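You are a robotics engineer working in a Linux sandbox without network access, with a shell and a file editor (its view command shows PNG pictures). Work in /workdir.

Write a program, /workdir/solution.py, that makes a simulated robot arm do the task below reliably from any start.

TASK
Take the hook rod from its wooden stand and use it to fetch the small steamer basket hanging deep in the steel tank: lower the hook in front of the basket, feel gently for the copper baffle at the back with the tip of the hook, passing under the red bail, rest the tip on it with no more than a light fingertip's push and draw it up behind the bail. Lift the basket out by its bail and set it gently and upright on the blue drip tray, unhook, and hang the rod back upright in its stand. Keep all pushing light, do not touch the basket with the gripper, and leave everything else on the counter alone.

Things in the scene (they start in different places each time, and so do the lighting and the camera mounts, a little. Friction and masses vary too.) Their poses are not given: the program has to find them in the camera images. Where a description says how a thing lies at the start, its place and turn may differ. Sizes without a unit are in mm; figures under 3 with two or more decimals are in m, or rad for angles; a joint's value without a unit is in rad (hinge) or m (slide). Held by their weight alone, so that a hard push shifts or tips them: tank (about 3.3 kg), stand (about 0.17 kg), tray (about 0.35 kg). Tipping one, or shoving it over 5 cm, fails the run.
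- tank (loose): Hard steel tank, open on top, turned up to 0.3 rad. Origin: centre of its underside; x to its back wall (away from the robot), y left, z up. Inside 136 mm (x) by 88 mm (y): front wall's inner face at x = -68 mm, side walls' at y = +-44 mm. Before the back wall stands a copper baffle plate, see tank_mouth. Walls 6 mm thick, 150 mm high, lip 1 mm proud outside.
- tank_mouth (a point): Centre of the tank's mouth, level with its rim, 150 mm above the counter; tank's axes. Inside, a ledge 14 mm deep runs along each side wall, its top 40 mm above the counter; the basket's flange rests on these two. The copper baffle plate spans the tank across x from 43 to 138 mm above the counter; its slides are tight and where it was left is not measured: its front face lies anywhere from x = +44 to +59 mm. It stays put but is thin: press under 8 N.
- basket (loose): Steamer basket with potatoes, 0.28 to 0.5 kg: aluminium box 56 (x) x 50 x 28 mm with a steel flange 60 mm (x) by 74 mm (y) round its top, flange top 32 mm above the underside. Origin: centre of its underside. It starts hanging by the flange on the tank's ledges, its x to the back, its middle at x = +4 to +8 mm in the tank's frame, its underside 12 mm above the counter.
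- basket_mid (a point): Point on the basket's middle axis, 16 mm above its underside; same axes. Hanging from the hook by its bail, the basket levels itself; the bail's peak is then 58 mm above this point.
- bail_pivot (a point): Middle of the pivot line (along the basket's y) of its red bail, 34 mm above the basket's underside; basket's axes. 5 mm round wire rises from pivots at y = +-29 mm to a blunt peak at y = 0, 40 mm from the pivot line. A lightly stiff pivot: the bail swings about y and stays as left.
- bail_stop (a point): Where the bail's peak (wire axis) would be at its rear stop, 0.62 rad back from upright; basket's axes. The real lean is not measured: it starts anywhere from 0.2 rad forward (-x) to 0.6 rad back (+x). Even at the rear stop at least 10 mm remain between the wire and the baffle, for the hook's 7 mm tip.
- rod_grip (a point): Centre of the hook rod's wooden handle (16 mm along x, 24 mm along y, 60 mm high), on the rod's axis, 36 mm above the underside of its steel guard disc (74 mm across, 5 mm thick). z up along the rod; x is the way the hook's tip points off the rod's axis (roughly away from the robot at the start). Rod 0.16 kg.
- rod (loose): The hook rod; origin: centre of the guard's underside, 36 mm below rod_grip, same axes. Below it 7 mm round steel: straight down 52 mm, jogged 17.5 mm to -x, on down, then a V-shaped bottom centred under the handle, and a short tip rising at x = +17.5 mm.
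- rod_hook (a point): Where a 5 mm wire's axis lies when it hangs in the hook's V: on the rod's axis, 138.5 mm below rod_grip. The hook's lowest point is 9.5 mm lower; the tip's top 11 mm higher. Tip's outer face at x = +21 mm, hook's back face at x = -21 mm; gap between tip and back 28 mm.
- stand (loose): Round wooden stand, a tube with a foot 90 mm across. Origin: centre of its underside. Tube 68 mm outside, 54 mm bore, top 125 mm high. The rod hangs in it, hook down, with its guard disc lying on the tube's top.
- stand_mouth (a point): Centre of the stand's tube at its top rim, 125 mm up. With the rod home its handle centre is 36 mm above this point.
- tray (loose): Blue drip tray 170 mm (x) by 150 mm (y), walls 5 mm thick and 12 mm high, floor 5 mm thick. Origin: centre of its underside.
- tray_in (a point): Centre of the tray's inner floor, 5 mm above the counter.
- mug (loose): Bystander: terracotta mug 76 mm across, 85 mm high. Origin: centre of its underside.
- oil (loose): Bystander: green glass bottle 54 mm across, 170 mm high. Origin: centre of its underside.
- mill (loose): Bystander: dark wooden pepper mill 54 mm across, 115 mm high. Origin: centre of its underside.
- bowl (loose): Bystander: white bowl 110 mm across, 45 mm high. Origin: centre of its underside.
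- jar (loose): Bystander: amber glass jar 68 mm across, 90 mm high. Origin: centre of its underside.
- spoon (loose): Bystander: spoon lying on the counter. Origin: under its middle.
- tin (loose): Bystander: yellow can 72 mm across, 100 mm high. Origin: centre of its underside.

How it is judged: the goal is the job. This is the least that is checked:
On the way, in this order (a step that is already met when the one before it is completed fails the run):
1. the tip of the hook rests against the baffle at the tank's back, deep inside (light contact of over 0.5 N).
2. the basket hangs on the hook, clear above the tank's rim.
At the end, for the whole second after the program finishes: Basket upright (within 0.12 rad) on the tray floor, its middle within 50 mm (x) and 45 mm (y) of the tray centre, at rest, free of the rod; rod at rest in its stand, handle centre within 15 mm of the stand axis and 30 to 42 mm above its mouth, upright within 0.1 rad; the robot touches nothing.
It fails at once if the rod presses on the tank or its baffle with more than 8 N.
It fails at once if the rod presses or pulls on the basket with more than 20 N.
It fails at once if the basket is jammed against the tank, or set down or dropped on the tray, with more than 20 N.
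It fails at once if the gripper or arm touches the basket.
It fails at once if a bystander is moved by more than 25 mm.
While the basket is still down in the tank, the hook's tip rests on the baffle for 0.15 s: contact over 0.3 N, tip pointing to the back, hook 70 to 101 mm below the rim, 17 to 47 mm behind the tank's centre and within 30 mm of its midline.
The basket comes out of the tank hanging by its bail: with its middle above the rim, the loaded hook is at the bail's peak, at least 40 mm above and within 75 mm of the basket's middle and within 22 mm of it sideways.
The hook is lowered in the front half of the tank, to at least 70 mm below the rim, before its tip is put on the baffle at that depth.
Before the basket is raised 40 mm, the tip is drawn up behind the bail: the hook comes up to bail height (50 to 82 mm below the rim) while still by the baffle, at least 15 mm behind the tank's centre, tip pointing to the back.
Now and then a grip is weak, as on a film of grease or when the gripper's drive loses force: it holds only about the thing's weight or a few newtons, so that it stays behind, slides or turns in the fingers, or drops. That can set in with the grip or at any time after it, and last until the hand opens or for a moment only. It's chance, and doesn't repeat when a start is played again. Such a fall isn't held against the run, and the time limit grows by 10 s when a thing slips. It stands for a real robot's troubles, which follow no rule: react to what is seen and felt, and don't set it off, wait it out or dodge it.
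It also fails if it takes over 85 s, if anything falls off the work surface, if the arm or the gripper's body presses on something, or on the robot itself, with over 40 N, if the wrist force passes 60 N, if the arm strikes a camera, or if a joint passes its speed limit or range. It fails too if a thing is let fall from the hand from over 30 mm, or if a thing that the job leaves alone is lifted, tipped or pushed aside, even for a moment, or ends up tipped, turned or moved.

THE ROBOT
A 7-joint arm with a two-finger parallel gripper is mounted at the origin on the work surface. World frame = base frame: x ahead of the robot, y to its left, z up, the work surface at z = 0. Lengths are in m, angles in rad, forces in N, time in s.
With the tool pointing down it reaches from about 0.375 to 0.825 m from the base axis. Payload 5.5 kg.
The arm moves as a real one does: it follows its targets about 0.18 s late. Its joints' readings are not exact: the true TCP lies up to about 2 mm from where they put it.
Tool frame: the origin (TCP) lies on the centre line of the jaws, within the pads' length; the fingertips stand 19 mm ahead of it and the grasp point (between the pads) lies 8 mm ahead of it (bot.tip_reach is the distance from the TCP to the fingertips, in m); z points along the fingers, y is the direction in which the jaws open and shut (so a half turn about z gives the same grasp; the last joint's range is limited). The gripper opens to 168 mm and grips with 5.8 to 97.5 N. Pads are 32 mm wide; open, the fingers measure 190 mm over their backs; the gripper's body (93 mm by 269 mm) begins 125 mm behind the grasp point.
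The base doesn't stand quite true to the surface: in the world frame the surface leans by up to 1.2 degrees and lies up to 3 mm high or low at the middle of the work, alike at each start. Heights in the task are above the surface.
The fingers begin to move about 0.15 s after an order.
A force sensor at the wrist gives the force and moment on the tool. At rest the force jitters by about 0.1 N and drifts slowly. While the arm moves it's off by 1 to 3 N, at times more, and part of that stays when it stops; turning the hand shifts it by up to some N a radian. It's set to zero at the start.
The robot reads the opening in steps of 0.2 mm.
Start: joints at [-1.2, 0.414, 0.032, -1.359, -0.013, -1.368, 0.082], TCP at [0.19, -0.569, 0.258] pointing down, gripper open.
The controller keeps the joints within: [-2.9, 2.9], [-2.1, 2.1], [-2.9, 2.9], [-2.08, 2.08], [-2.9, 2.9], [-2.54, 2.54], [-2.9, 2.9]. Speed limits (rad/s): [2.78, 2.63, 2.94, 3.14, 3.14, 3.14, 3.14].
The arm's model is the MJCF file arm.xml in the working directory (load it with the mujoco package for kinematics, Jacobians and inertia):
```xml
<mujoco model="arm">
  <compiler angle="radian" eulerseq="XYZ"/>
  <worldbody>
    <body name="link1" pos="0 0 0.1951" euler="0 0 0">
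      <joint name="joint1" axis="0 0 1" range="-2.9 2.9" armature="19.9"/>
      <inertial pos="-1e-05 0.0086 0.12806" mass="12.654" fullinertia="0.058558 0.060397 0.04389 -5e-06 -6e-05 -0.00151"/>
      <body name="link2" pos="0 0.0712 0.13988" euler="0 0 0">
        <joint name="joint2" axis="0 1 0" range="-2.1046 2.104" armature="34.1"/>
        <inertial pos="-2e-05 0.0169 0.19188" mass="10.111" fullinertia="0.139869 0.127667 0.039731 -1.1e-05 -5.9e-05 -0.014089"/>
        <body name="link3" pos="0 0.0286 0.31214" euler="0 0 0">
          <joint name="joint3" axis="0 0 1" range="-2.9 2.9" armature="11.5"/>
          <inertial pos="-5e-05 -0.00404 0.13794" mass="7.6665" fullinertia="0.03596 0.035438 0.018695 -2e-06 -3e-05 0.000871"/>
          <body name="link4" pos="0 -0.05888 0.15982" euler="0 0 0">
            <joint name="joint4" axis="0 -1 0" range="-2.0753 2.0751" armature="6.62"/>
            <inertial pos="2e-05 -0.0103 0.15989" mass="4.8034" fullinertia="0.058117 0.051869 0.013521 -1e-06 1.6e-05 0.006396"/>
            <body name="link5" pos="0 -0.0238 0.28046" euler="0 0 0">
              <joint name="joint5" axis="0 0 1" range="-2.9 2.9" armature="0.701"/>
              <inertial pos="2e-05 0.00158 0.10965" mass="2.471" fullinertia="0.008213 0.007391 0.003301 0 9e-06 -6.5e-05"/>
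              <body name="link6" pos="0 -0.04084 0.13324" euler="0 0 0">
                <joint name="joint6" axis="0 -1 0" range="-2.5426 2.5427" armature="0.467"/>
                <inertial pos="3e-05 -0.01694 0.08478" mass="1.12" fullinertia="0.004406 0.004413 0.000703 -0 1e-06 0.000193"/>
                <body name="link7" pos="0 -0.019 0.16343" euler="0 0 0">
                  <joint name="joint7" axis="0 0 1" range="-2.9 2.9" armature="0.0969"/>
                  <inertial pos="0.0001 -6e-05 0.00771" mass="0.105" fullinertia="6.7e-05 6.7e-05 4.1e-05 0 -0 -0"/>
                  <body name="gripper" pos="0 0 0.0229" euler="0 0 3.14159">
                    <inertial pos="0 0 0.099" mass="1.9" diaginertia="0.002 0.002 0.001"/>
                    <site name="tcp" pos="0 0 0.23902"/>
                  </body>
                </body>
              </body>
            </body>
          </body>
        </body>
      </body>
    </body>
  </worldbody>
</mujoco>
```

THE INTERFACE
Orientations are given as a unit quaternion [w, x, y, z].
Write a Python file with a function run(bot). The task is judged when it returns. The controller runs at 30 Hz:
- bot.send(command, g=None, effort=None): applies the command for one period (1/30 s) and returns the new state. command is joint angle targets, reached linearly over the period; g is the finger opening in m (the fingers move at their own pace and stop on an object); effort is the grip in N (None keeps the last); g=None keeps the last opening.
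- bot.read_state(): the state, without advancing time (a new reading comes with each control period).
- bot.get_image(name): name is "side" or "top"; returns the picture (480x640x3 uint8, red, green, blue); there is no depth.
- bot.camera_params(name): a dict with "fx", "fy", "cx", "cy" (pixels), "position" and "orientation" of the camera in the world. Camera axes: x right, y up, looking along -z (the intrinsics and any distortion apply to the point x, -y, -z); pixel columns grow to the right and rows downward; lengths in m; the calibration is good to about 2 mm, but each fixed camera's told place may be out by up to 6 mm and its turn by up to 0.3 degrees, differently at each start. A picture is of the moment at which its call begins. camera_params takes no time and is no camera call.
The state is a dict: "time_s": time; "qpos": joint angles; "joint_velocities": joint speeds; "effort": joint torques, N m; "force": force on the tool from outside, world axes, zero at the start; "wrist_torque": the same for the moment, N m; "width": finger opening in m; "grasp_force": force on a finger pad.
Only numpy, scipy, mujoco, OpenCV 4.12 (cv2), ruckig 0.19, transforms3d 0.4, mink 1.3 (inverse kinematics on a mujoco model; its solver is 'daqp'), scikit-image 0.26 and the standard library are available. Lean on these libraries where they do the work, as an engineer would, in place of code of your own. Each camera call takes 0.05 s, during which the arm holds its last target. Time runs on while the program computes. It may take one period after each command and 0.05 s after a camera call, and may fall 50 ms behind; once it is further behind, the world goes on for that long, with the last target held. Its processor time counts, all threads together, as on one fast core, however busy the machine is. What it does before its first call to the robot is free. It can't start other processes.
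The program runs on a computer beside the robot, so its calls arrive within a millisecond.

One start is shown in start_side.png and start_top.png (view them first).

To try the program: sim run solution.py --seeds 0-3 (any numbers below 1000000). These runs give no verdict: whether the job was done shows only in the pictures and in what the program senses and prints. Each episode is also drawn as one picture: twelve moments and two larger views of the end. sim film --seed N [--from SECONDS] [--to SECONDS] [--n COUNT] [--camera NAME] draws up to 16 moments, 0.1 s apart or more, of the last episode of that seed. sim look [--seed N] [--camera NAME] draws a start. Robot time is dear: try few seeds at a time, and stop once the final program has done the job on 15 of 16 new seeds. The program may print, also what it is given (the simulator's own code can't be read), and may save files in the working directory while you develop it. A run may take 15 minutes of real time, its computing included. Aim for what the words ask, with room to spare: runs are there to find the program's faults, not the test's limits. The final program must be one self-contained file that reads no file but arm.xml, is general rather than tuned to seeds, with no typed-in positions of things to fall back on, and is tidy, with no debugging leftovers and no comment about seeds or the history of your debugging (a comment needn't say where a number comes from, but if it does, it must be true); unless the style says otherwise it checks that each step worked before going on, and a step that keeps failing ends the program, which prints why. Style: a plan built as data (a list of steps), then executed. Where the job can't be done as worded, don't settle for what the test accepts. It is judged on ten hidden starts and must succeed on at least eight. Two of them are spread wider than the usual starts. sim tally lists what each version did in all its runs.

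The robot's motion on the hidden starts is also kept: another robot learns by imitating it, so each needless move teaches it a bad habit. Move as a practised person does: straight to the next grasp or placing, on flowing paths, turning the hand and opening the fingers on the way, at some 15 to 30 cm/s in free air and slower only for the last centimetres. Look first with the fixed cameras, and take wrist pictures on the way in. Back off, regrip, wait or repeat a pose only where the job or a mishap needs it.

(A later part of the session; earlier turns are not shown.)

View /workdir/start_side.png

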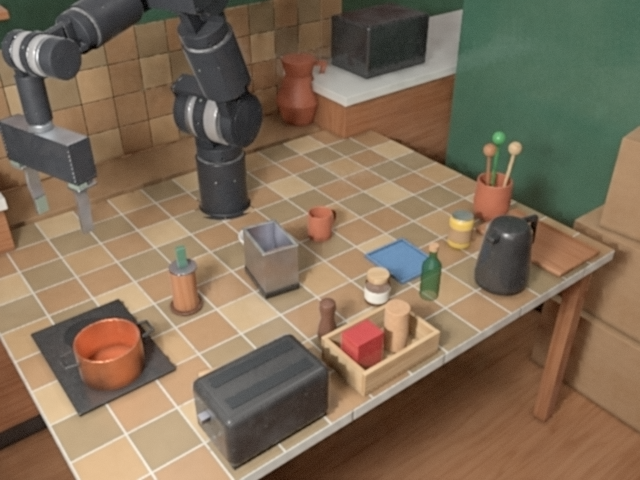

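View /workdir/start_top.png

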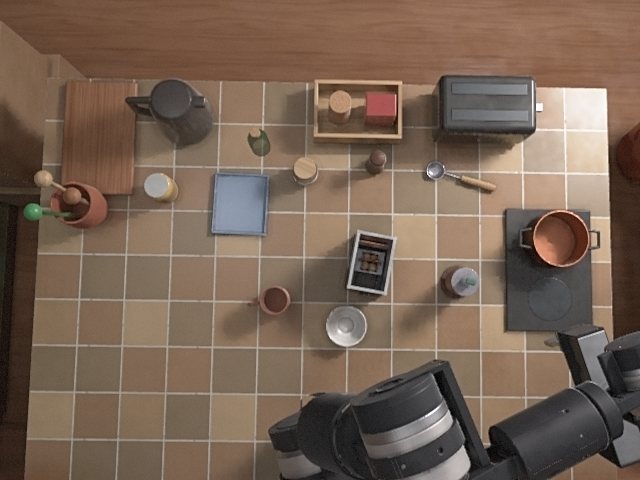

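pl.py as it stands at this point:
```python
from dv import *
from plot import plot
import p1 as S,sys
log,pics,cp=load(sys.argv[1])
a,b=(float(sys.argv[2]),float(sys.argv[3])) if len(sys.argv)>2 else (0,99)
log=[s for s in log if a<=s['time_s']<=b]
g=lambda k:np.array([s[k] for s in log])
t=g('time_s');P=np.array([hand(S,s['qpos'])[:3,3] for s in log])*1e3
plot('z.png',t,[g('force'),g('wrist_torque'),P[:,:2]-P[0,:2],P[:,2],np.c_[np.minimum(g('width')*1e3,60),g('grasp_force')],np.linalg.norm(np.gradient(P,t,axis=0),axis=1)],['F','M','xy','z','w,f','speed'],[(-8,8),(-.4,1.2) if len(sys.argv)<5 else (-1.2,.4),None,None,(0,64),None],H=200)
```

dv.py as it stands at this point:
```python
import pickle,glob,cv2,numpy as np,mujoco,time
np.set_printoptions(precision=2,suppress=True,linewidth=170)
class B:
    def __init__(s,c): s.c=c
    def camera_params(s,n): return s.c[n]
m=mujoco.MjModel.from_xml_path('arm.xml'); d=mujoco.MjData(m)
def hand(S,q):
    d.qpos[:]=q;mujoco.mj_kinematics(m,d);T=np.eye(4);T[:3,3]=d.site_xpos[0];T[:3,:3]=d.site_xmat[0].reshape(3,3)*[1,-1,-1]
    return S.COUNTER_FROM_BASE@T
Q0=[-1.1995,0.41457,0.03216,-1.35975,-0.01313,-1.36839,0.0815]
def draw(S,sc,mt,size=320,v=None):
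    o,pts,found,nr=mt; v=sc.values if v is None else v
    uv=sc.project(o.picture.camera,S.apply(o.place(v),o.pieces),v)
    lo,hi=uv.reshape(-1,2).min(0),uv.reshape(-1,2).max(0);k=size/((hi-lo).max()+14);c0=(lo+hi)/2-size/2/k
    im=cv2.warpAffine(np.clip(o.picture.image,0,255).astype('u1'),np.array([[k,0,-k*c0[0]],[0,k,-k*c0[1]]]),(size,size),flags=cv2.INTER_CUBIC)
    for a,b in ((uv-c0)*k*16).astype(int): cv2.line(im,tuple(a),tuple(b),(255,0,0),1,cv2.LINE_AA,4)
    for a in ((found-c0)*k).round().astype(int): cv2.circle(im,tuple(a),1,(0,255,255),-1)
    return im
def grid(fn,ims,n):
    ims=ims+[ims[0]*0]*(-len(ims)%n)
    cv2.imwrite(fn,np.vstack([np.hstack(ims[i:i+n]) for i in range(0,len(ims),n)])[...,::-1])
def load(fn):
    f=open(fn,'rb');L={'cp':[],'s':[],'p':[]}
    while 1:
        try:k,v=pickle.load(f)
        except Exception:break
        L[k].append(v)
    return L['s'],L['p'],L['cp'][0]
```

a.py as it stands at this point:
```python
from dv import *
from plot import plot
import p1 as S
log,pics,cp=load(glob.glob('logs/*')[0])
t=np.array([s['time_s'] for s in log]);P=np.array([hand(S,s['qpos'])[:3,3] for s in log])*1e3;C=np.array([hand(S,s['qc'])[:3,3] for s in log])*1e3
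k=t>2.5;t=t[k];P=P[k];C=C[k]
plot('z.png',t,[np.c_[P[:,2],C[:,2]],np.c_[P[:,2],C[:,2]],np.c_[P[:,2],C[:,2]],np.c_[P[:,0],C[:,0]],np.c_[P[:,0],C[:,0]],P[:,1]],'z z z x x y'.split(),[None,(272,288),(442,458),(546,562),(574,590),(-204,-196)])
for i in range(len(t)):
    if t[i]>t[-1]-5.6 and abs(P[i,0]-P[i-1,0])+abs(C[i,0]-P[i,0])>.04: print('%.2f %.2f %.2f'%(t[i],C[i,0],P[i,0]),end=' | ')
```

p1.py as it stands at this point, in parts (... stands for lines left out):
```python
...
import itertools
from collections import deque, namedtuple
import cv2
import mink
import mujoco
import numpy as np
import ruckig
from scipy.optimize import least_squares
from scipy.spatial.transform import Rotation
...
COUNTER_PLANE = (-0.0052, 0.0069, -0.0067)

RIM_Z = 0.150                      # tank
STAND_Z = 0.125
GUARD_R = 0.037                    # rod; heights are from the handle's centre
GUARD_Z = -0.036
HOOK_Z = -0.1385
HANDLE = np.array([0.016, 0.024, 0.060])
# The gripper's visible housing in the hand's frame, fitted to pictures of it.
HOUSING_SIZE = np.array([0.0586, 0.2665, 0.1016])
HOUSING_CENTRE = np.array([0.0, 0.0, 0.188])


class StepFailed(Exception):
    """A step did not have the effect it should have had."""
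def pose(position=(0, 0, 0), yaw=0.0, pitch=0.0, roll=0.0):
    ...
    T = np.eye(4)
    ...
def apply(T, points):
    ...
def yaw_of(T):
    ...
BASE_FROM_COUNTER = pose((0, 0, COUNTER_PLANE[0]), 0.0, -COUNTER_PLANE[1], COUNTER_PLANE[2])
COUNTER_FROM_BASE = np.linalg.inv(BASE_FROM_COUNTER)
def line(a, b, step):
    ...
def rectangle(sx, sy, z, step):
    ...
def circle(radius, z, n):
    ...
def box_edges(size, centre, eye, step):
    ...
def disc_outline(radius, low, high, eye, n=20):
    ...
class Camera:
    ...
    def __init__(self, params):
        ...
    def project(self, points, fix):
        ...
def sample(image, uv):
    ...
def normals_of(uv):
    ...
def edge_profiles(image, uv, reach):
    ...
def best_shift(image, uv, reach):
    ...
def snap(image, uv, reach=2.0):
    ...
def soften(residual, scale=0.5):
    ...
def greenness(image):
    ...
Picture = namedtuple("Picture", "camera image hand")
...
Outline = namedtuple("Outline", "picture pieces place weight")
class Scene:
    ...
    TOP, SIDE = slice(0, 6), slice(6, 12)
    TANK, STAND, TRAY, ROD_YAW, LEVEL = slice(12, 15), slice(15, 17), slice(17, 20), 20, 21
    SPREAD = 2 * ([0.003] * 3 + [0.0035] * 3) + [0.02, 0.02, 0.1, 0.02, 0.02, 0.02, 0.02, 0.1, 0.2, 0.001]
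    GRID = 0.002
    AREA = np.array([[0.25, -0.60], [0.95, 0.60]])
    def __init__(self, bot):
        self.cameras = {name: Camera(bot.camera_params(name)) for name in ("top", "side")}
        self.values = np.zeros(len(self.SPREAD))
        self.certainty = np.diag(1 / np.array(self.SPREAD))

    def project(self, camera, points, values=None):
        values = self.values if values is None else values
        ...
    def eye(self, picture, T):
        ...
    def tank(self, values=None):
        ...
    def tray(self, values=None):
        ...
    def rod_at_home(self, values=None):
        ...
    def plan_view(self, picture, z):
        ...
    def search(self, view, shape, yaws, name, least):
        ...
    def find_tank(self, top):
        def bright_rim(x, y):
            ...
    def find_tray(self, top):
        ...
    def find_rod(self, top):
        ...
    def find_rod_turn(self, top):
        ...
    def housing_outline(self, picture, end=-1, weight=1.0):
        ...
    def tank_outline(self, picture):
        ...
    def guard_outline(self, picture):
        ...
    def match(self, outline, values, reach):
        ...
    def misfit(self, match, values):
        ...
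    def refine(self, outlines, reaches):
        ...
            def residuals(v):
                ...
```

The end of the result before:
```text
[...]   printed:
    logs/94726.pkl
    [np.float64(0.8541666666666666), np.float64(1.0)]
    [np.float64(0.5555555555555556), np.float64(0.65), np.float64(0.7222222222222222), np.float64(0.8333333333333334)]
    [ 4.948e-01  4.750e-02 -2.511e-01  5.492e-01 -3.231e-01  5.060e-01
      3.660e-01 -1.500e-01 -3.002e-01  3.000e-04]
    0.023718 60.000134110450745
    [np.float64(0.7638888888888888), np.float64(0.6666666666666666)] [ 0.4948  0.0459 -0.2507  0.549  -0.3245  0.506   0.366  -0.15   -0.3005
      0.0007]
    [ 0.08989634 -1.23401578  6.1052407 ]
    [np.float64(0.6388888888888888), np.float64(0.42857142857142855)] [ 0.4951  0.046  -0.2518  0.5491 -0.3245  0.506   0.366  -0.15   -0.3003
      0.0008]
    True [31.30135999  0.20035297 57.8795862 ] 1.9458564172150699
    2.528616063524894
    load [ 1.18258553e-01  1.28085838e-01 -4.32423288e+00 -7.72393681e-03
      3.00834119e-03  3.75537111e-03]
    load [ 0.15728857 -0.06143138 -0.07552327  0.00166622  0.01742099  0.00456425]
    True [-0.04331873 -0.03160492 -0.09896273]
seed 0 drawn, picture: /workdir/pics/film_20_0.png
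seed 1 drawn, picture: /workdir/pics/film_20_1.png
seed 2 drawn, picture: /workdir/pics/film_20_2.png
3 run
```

```bash
cd /workdir; python pl.py logs/21591.pkl; cp z.png z2.png; python pl.py logs/16643.pkl
```

View /workdir/z2.png

View /workdir/z.png

View /workdir/pics/film_20_0.png

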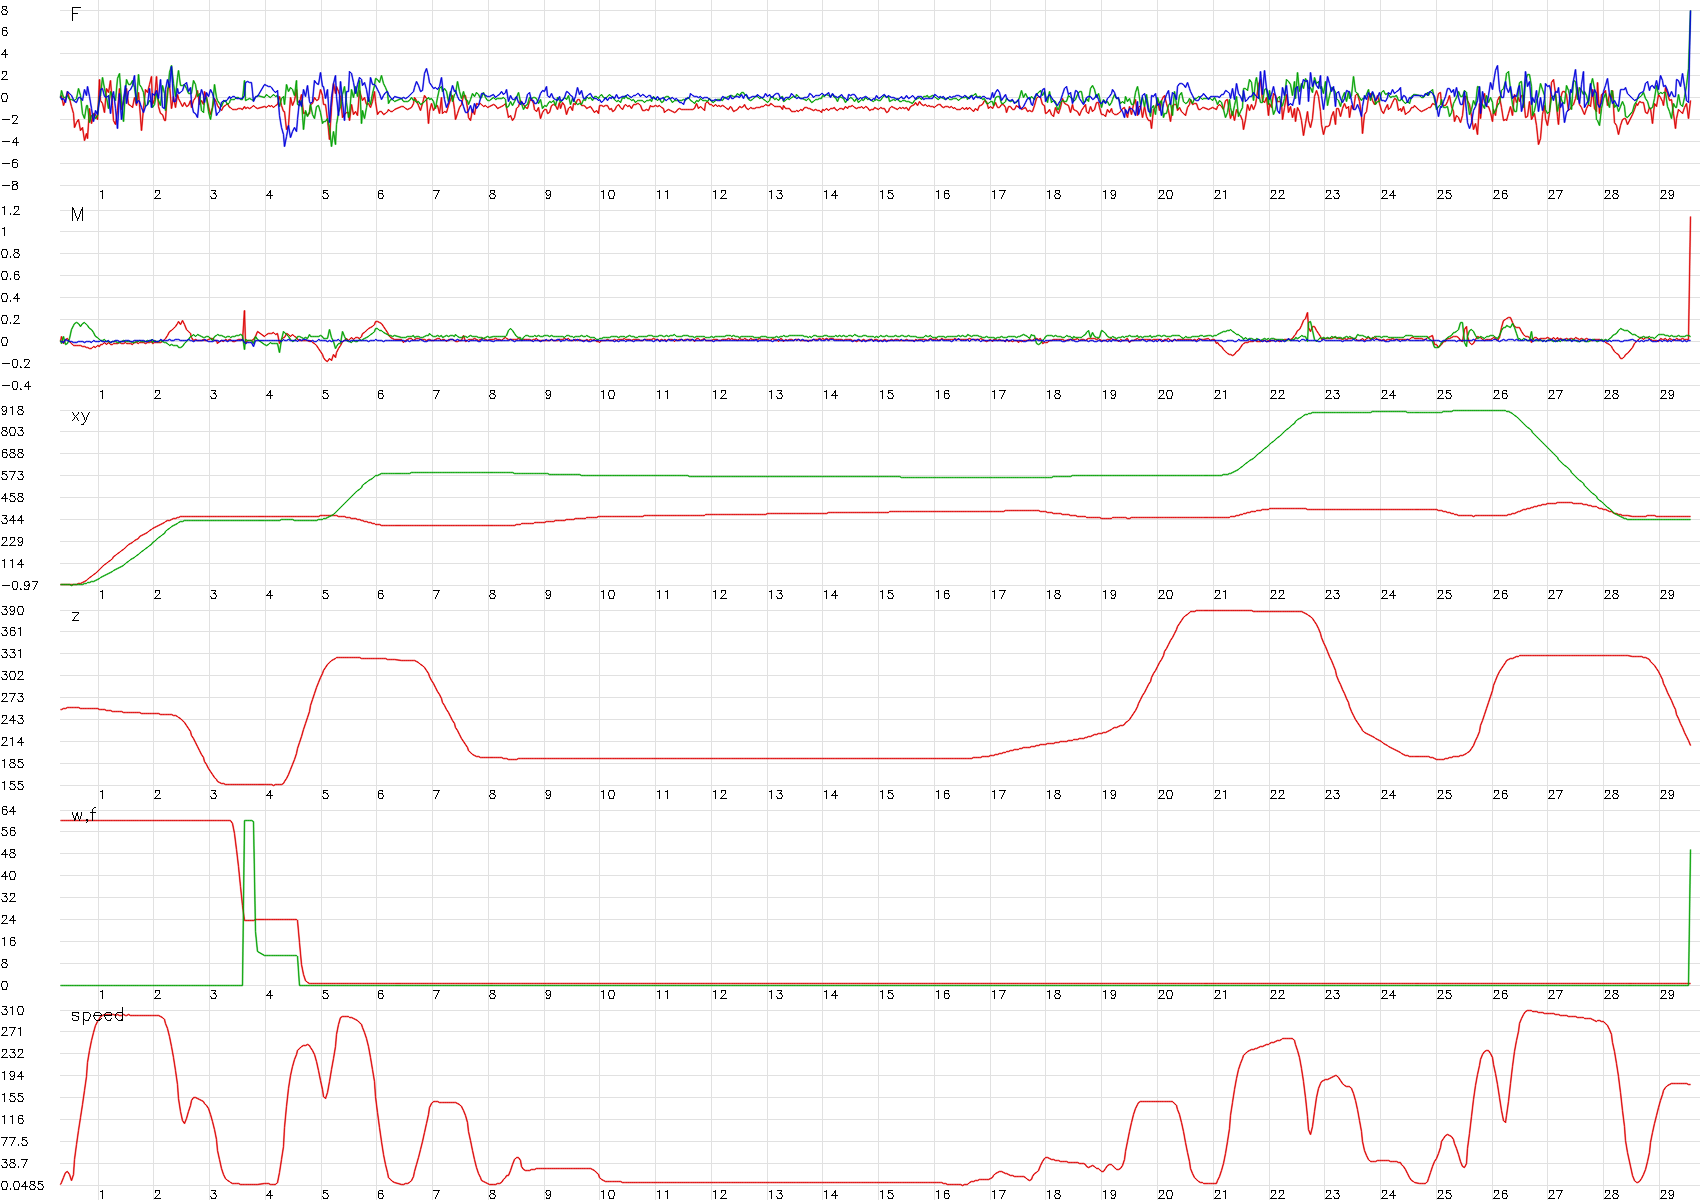

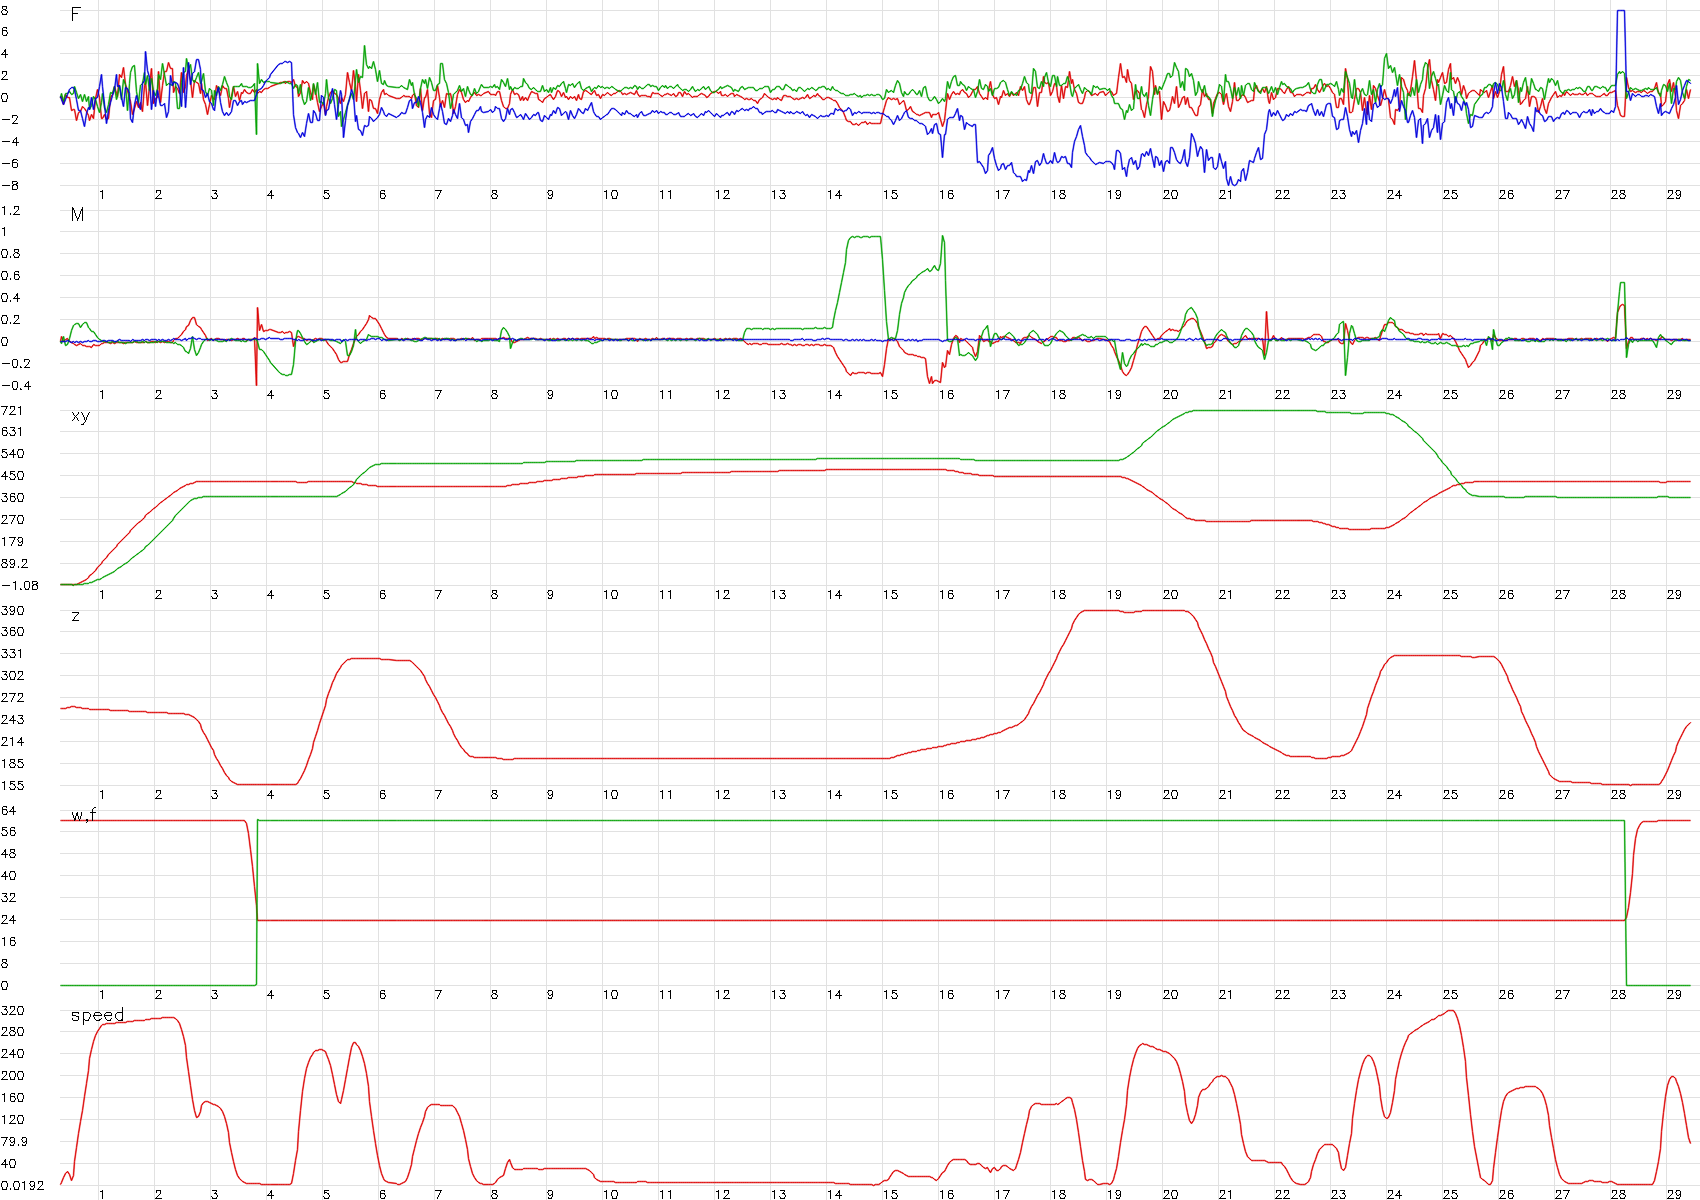

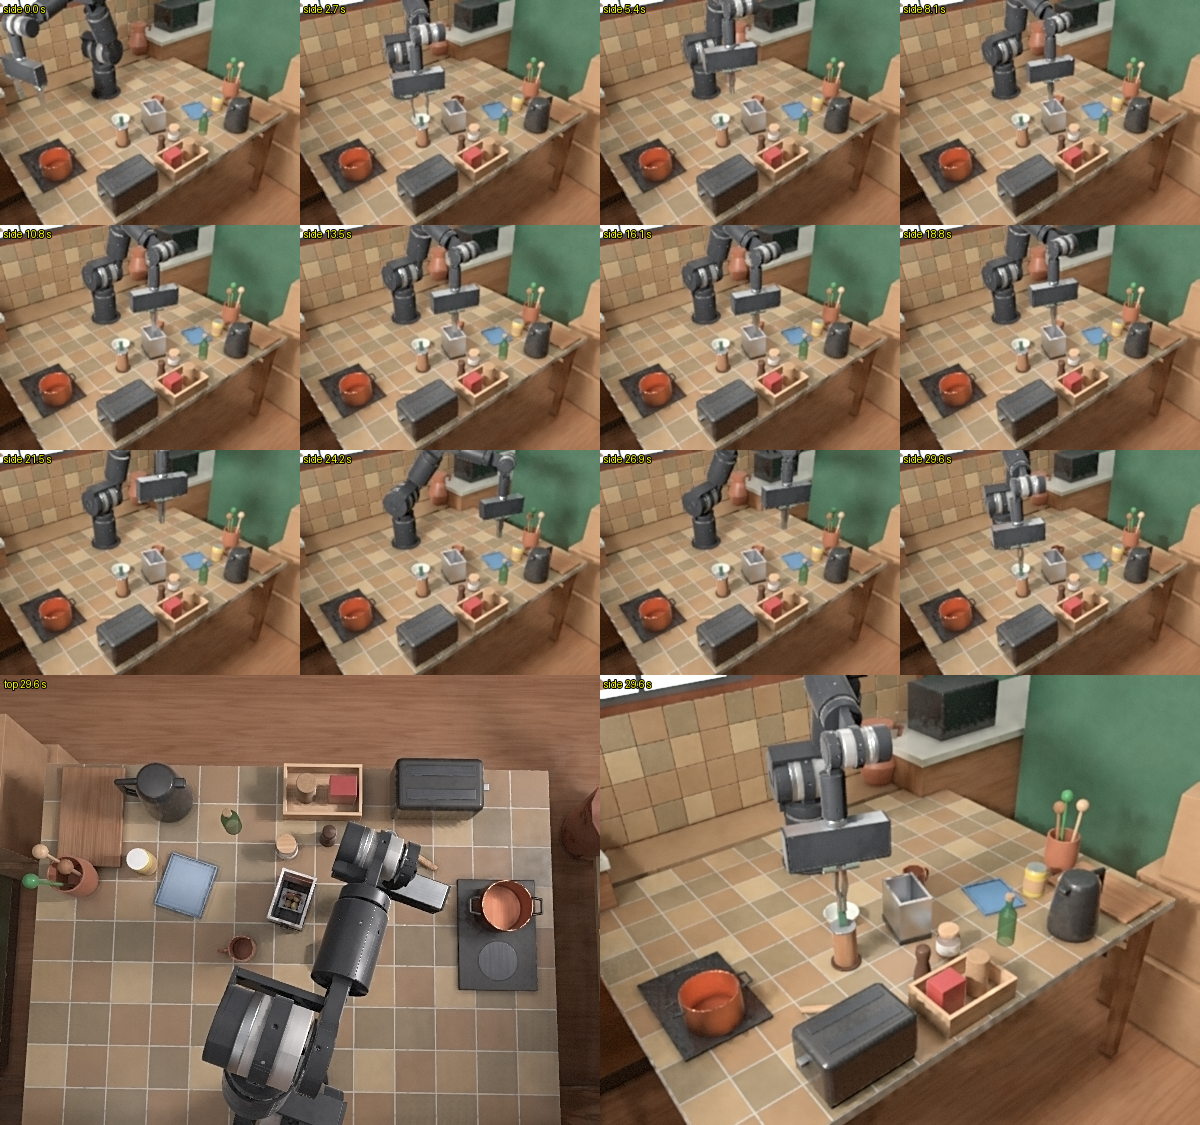

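```bash
cd /workdir; cat > a.py <<'E'
from dv import *
import p1 as S
ims=[]
for f in ('logs/16643.pkl','logs/94726.pkl'):
  log,pics,cp=load(f);sc=S.Scene(B(cp));bg=pics[1][2]
  for n,st,im in pics[2:-2]:
    if n!='side':continue
    h=hand(S,st['qpos']);c=sc.project(n,S.apply(h,[0,0,-.085]));k=4;c0=c-[40,55]
    ims.append(cv2.warpAffine(im,np.array([[k,0,-k*c0[0]],[0,k,-k*c0[1]]]),(320,440),flags=cv2.INTER_CUBIC))
  for n,st,im in pics[2:-2]:
    if n!='side':continue
    h=hand(S,st['qpos']);c=sc.project(n,S.apply(h,[0,0,-.085]));k=4;c0=c-[40,55]
    ims.append(cv2.warpAffine(np.clip(128+2*(im.astype(int)-bg),0,255).astype('u1'),np.array([[k,0,-k*c0[0]],[0,k,-k*c0[1]]]),(320,440),flags=cv2.INTER_CUBIC))
grid('z.png',ims,6)
E
python a.py
```

View /workdir/z.png

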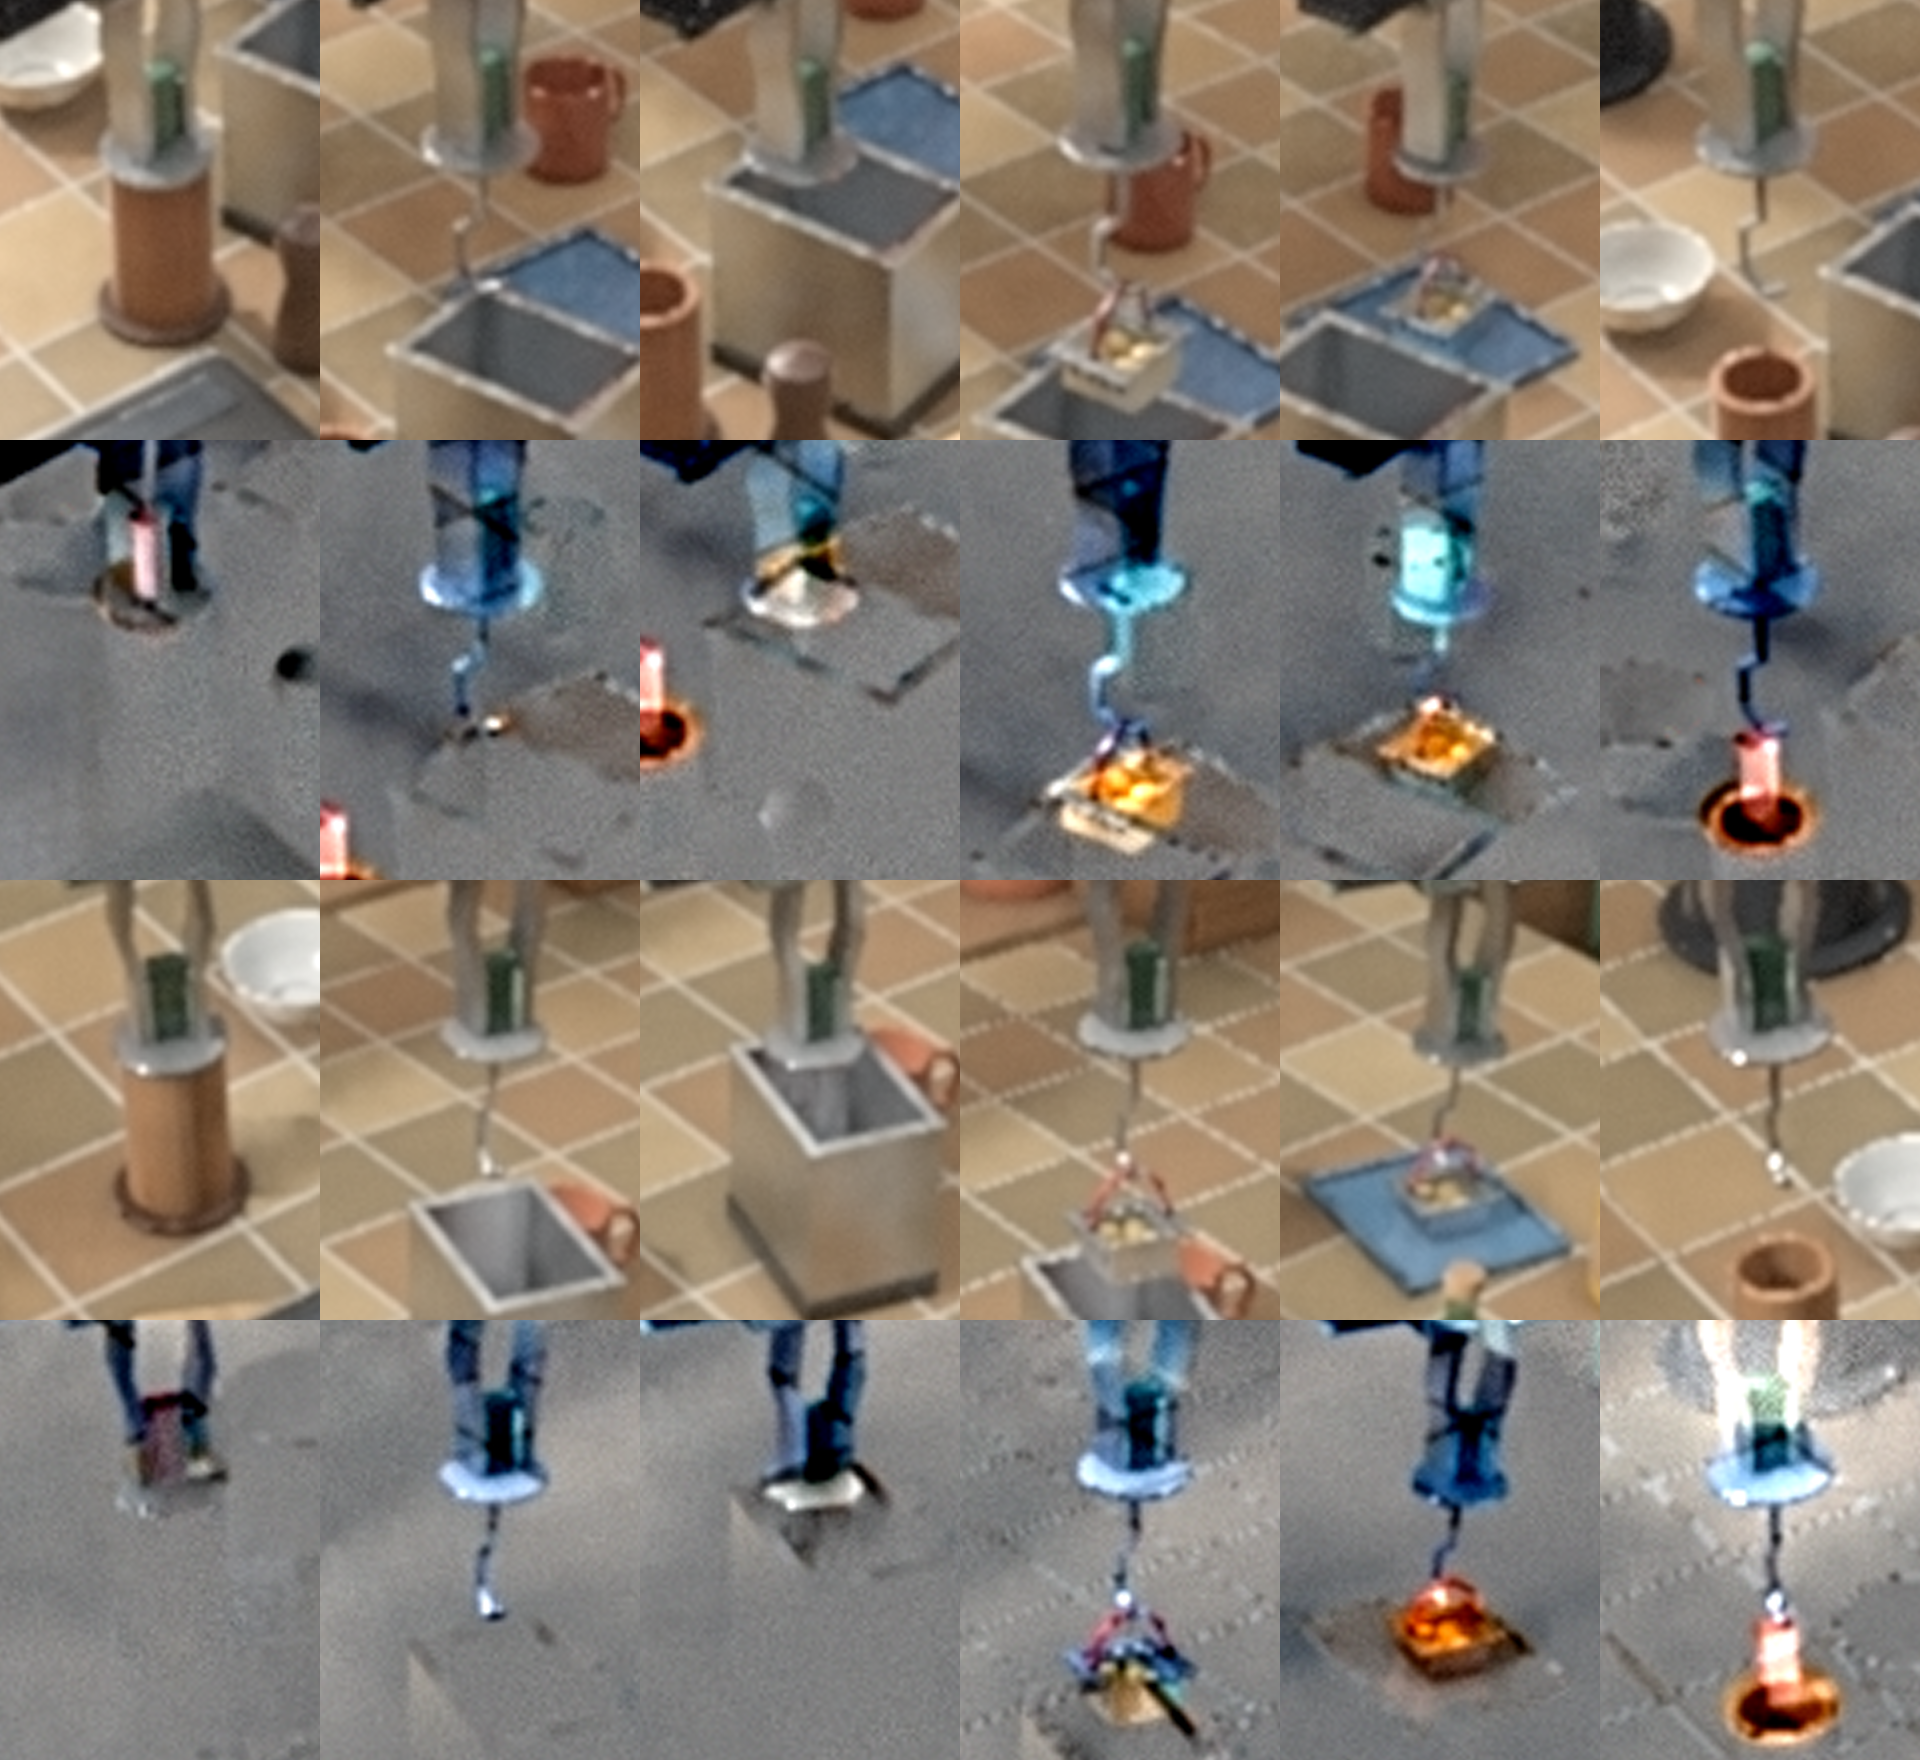

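```bash
cd /workdir; ls; cat >> p1.py <<'E'

    # The rod when it is not at home: in the fingers, or where it fell.

    def rod_score(self, picture, near, poses, held):
        """How well each of the rod's poses, all fairly close to near, explains a picture."""
        def pixels(points):
            placed = np.einsum("nij,kj->nki", poses[:, :3, :3], points.reshape(-1, 3)) + poses[:, None, :3, 3]
            return self.project(picture.camera, placed).reshape(len(poses), *points.shape[:-1], 2)

        def across(image, pieces, offsets):
            uv = pixels(pieces)
            normals = normals_of(uv.reshape(-1, 2, 2)).reshape(len(poses), -1, 2)
            return [sample(image, uv.mean(2) + offset * normals) for offset in offsets]

        def strength(difference):
            return np.sqrt(np.linalg.norm(difference, axis=-1).clip(0, 50) / 50).mean(1)

        eye = self.eye(picture, near)
        towards = eye[:2] / np.linalg.norm(eye[:2])
        guard = disc_outline(GUARD_R - 0.0007, GUARD_Z + 0.001, GUARD_Z + 0.005, eye, 36)
        if held:
            guard = guard[guard.mean(1)[:, :2] @ towards > -0.5 * GUARD_R]
        inner, outer = across(picture.image, guard, (-0.9, 0.9))
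        score = strength(inner - outer)

        face = [HANDLE[0] / 2, 0.004] if held else [0.0, 0.0]
        spine = np.array([[*face, z] for z in np.linspace(-0.028, 0.028, 10)])
        beyond = np.array([[0, 0, 0.040], [*face, -0.042]])
        green = [greenness(sample(picture.image, pixels(p))).clip(0, 0.08).mean(1) / 0.08 for p in (spine, beyond)]
        score += 0.4 * green[0] - 0.1 * green[1] * (picture.camera == "side")

        if held:
            shank = np.concatenate([line(a, b, 0.005) for a, b in zip(SHANK[:-1], SHANK[1:])])
            left, middle, right = (a - b for a, b in zip(across(picture.image, shank, (-2.5, 0, 2.5)),
                                                         across(self.backdrop, shank, (-2.5, 0, 2.5))))
            score += 0.7 * strength(np.minimum(abs(middle - left), abs(middle - right)))
        return score

    def fit_rod(self, pictures, near, spread, held, rounds=8, count=500):
        """The best pose of the rod near a guess, by the cross-entropy method, and its gain in score.

        spread: the search's width for the handle's shift (3) and turn (3) along the guess's own axes.
        """
        def score(offsets):
            poses = np.tile(np.eye(4), (len(offsets), 1, 1))
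            poses[:, :3, 3], poses[:, :3, :3] = offsets[:, :3], Rotation.from_rotvec(offsets[:, 3:]).as_matrix()
            poses = near @ poses
            doubt = 0.01 * np.sum((offsets / np.maximum(spread, 1e-9)) ** 2, 1)
            return poses, sum(self.rod_score(picture, near, poses, held) for picture in pictures) - doubt

        offsets = self.random.normal(size=(4 * count, 6)) * spread
        for _ in range(rounds):
            poses, scores = score(offsets)
            order = np.argsort(-scores)[:count // 12]
            best = offsets[order]
            jitter = self.random.normal(size=(count, 6)) * np.maximum(0.4 * best.std(0), 0.02 * np.array(spread))
            offsets = np.r_[best, best[self.random.integers(len(best), size=count)] + jitter]
        return poses[order[0]], scores[order[0]], scores[order[0]] - score(np.zeros((1, 6)))[1][0]
E
python - <<'E'
s=open('p1.py').read()
s=s.replace("# The gripper's visible housing","SHANK = np.array([[0, 0, -0.060], [0, 0, -0.088], [-0.0175, 0, -0.098], [-0.0175, 0, -0.134],\n                  [0, 0, -0.1445], [0.0175, 0, -0.134]])\n# The gripper's visible housing")
s=s.replace("        self.certainty = np.diag(1 / np.array(self.SPREAD))\n","        self.certainty = np.diag(1 / np.array(self.SPREAD))\n        self.backdrop = None\n        self.random = np.random.default_rng(0)\n")
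open('p1.py','w').write(s)
E
cat > t2.py <<'E'
from dv import *
import p1 as S
ims=[]
def drawrod(sc,p,T,k=4):
    c0=sc.project(p.camera,S.apply(T,[0,0,-.06]))-[40,45]
    im=cv2.warpAffine(p.image.astype('u1'),np.array([[k,0,-k*c0[0]],[0,k,-k*c0[1]]]),(320,360),flags=cv2.INTER_CUBIC)
    for P in (S.SHANK,S.circle(.037,-.033,30)[:,0],np.array([[0,0,-.03],[0,0,.03]])):
        for a in ((sc.project(p.camera,S.apply(T,P))-c0)*k).round().astype(int): cv2.circle(im,tuple(a),1,(255,0,255),-1)
    return im
if __name__=='__main__':
 for f in ('logs/16643.pkl','logs/94726.pkl'):
  log,pics,cp=load(f);sc=S.Scene(B(cp))
  P=[S.Picture(n,im.astype('f4'),hand(S,st['qpos'])) for n,st,im in pics];top,side=P[:2];sc.backdrop=side.image
  sc.find_tank(top);sc.find_rod(top)
  sc.refine([sc.tank_outline(top),sc.guard_outline(top)],(3,3,0))
  sc.refine([sc.tank_outline(side),sc.guard_outline(side),sc.housing_outline(side,1,.5),sc.housing_outline(top,1,.5)],(8,3,0))
  sc.refine([sc.housing_outline(p) for p in P[2:4]],(2,0))
  r=S.pose((np.linalg.inv(P[2].hand)@sc.rod_at_home())[:3,3]*[1,0,1])
  for p in P[2:-2]:
    if p.camera!='side':continue
    T=p.hand@r
    for off,sp in ((S.pose(),[.003,0,.008,0,.08,0]),(S.pose((.004,0,.015),0,.12),[.005,0,.018,0,.15,0])):
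        t0=time.process_time();F,s,g=sc.fit_rod([p],T@off,sp,True);E=np.linalg.inv(T)@F
        print('%.2fs'%(time.process_time()-t0),E[[0,2],3]*1e3,'%.2f'%E[0,2],'hook',(S.apply(E,[0,0,S.HOOK_Z])-[0,0,S.HOOK_Z])[[0,2]]*1e3,'%.2f %.2f'%(s,g),end=' | ')
    print();ims.append(drawrod(sc,p,T))
 grid('z.png',ims,6)
E
python t2.py
```

View /workdir/z.png

```text
a.py
arm.xml
cap.py
caps
dev.py
dv.py
fitbox.py
k.py
logs
m_side.png
m_top.png
mont.py
p1.py
p2.py
p3.py
pics
pl.py
plot.py
probe.pkl
probe.py
sid.py
start_side.png
start_top.png
t1.py
wrap.py
z.png
z.py
z2.png
0.25s [1.25 0.85] 0.04 hook [-4.03  0.95] 1.38 0.02 | 0.25s [1.31 0.82] 0.04 hook [-4.17  0.93] 1.37 0.19 | 
0.25s [1.25 2.47] -0.01 hook [2.15 2.48] 1.71 0.13 | 0.25s [1.44 2.4 ] -0.00 hook [1.97 2.4 ] 1.69 0.60 | 
0.24s [ 1.23 -1.67] -0.01 hook [ 2.24 -1.66] 1.35 0.12 | 0.24s [ 1.36 -0.9 ] -0.02 hook [ 4.41 -0.87] 1.34 0.32 | 
0.25s [1.1  1.84] 0.01 hook [-0.87  1.85] 1.74 0.05 | 0.25s [-0.44  0.46] -0.04 hook [4.5  0.55] 1.74 0.60 | 
0.25s [ 1.17 -2.13] -0.01 hook [ 2.92 -2.12] 1.30 0.07 | 0.25s [ 1.26 -1.7 ] -0.01 hook [ 3.08 -1.69] 1.30 0.42 | 
0.25s [-0.71 -3.4 ] -0.04 hook [ 4.26 -3.31] 1.72 0.06 | 0.25s [-0.09 -3.31] -0.03 hook [ 4.39 -3.24] 1.69 0.59 | 
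0.25s [-2.67 -1.73] 0.03 hook [-7.06 -1.66] 1.34 0.01 | 0.25s [0.89 1.27] 0.20 hook [-27.28   4.17] 1.36 0.25 | 
0.25s [-0.11  2.29] 0.04 hook [-6.03  2.42] 1.86 0.11 | 0.25s [0.12 2.32] 0.04 hook [-6.08  2.46] 1.85 0.71 | 
0.25s [-0.64 -0.51] -0.01 hook [ 1.08 -0.5 ] 1.54 0.00 | 0.25s [-0.41 -0.41] -0.01 hook [ 1.17 -0.4 ] 1.50 0.47 | 
0.25s [-0.93  2.3 ] 0.00 hook [-1.27  2.3 ] 1.81 0.21 | 0.25s [-0.73  2.5 ] 0.00 hook [-1.12  2.5 ] 1.80 0.64 | 
0.25s [-3.04 -1.78] -0.02 hook [-0.66 -1.76] 1.90 0.03 | 0.25s [-3.01 -1.57] -0.02 hook [-0.48 -1.54] 1.88 0.63 | 
0.25s [-0.39  1.62] -0.06 hook [7.36 1.84] 1.85 0.08 | 0.25s [-0.46  1.54] -0.06 hook [7.37 1.76] 1.83 0.51 |
```

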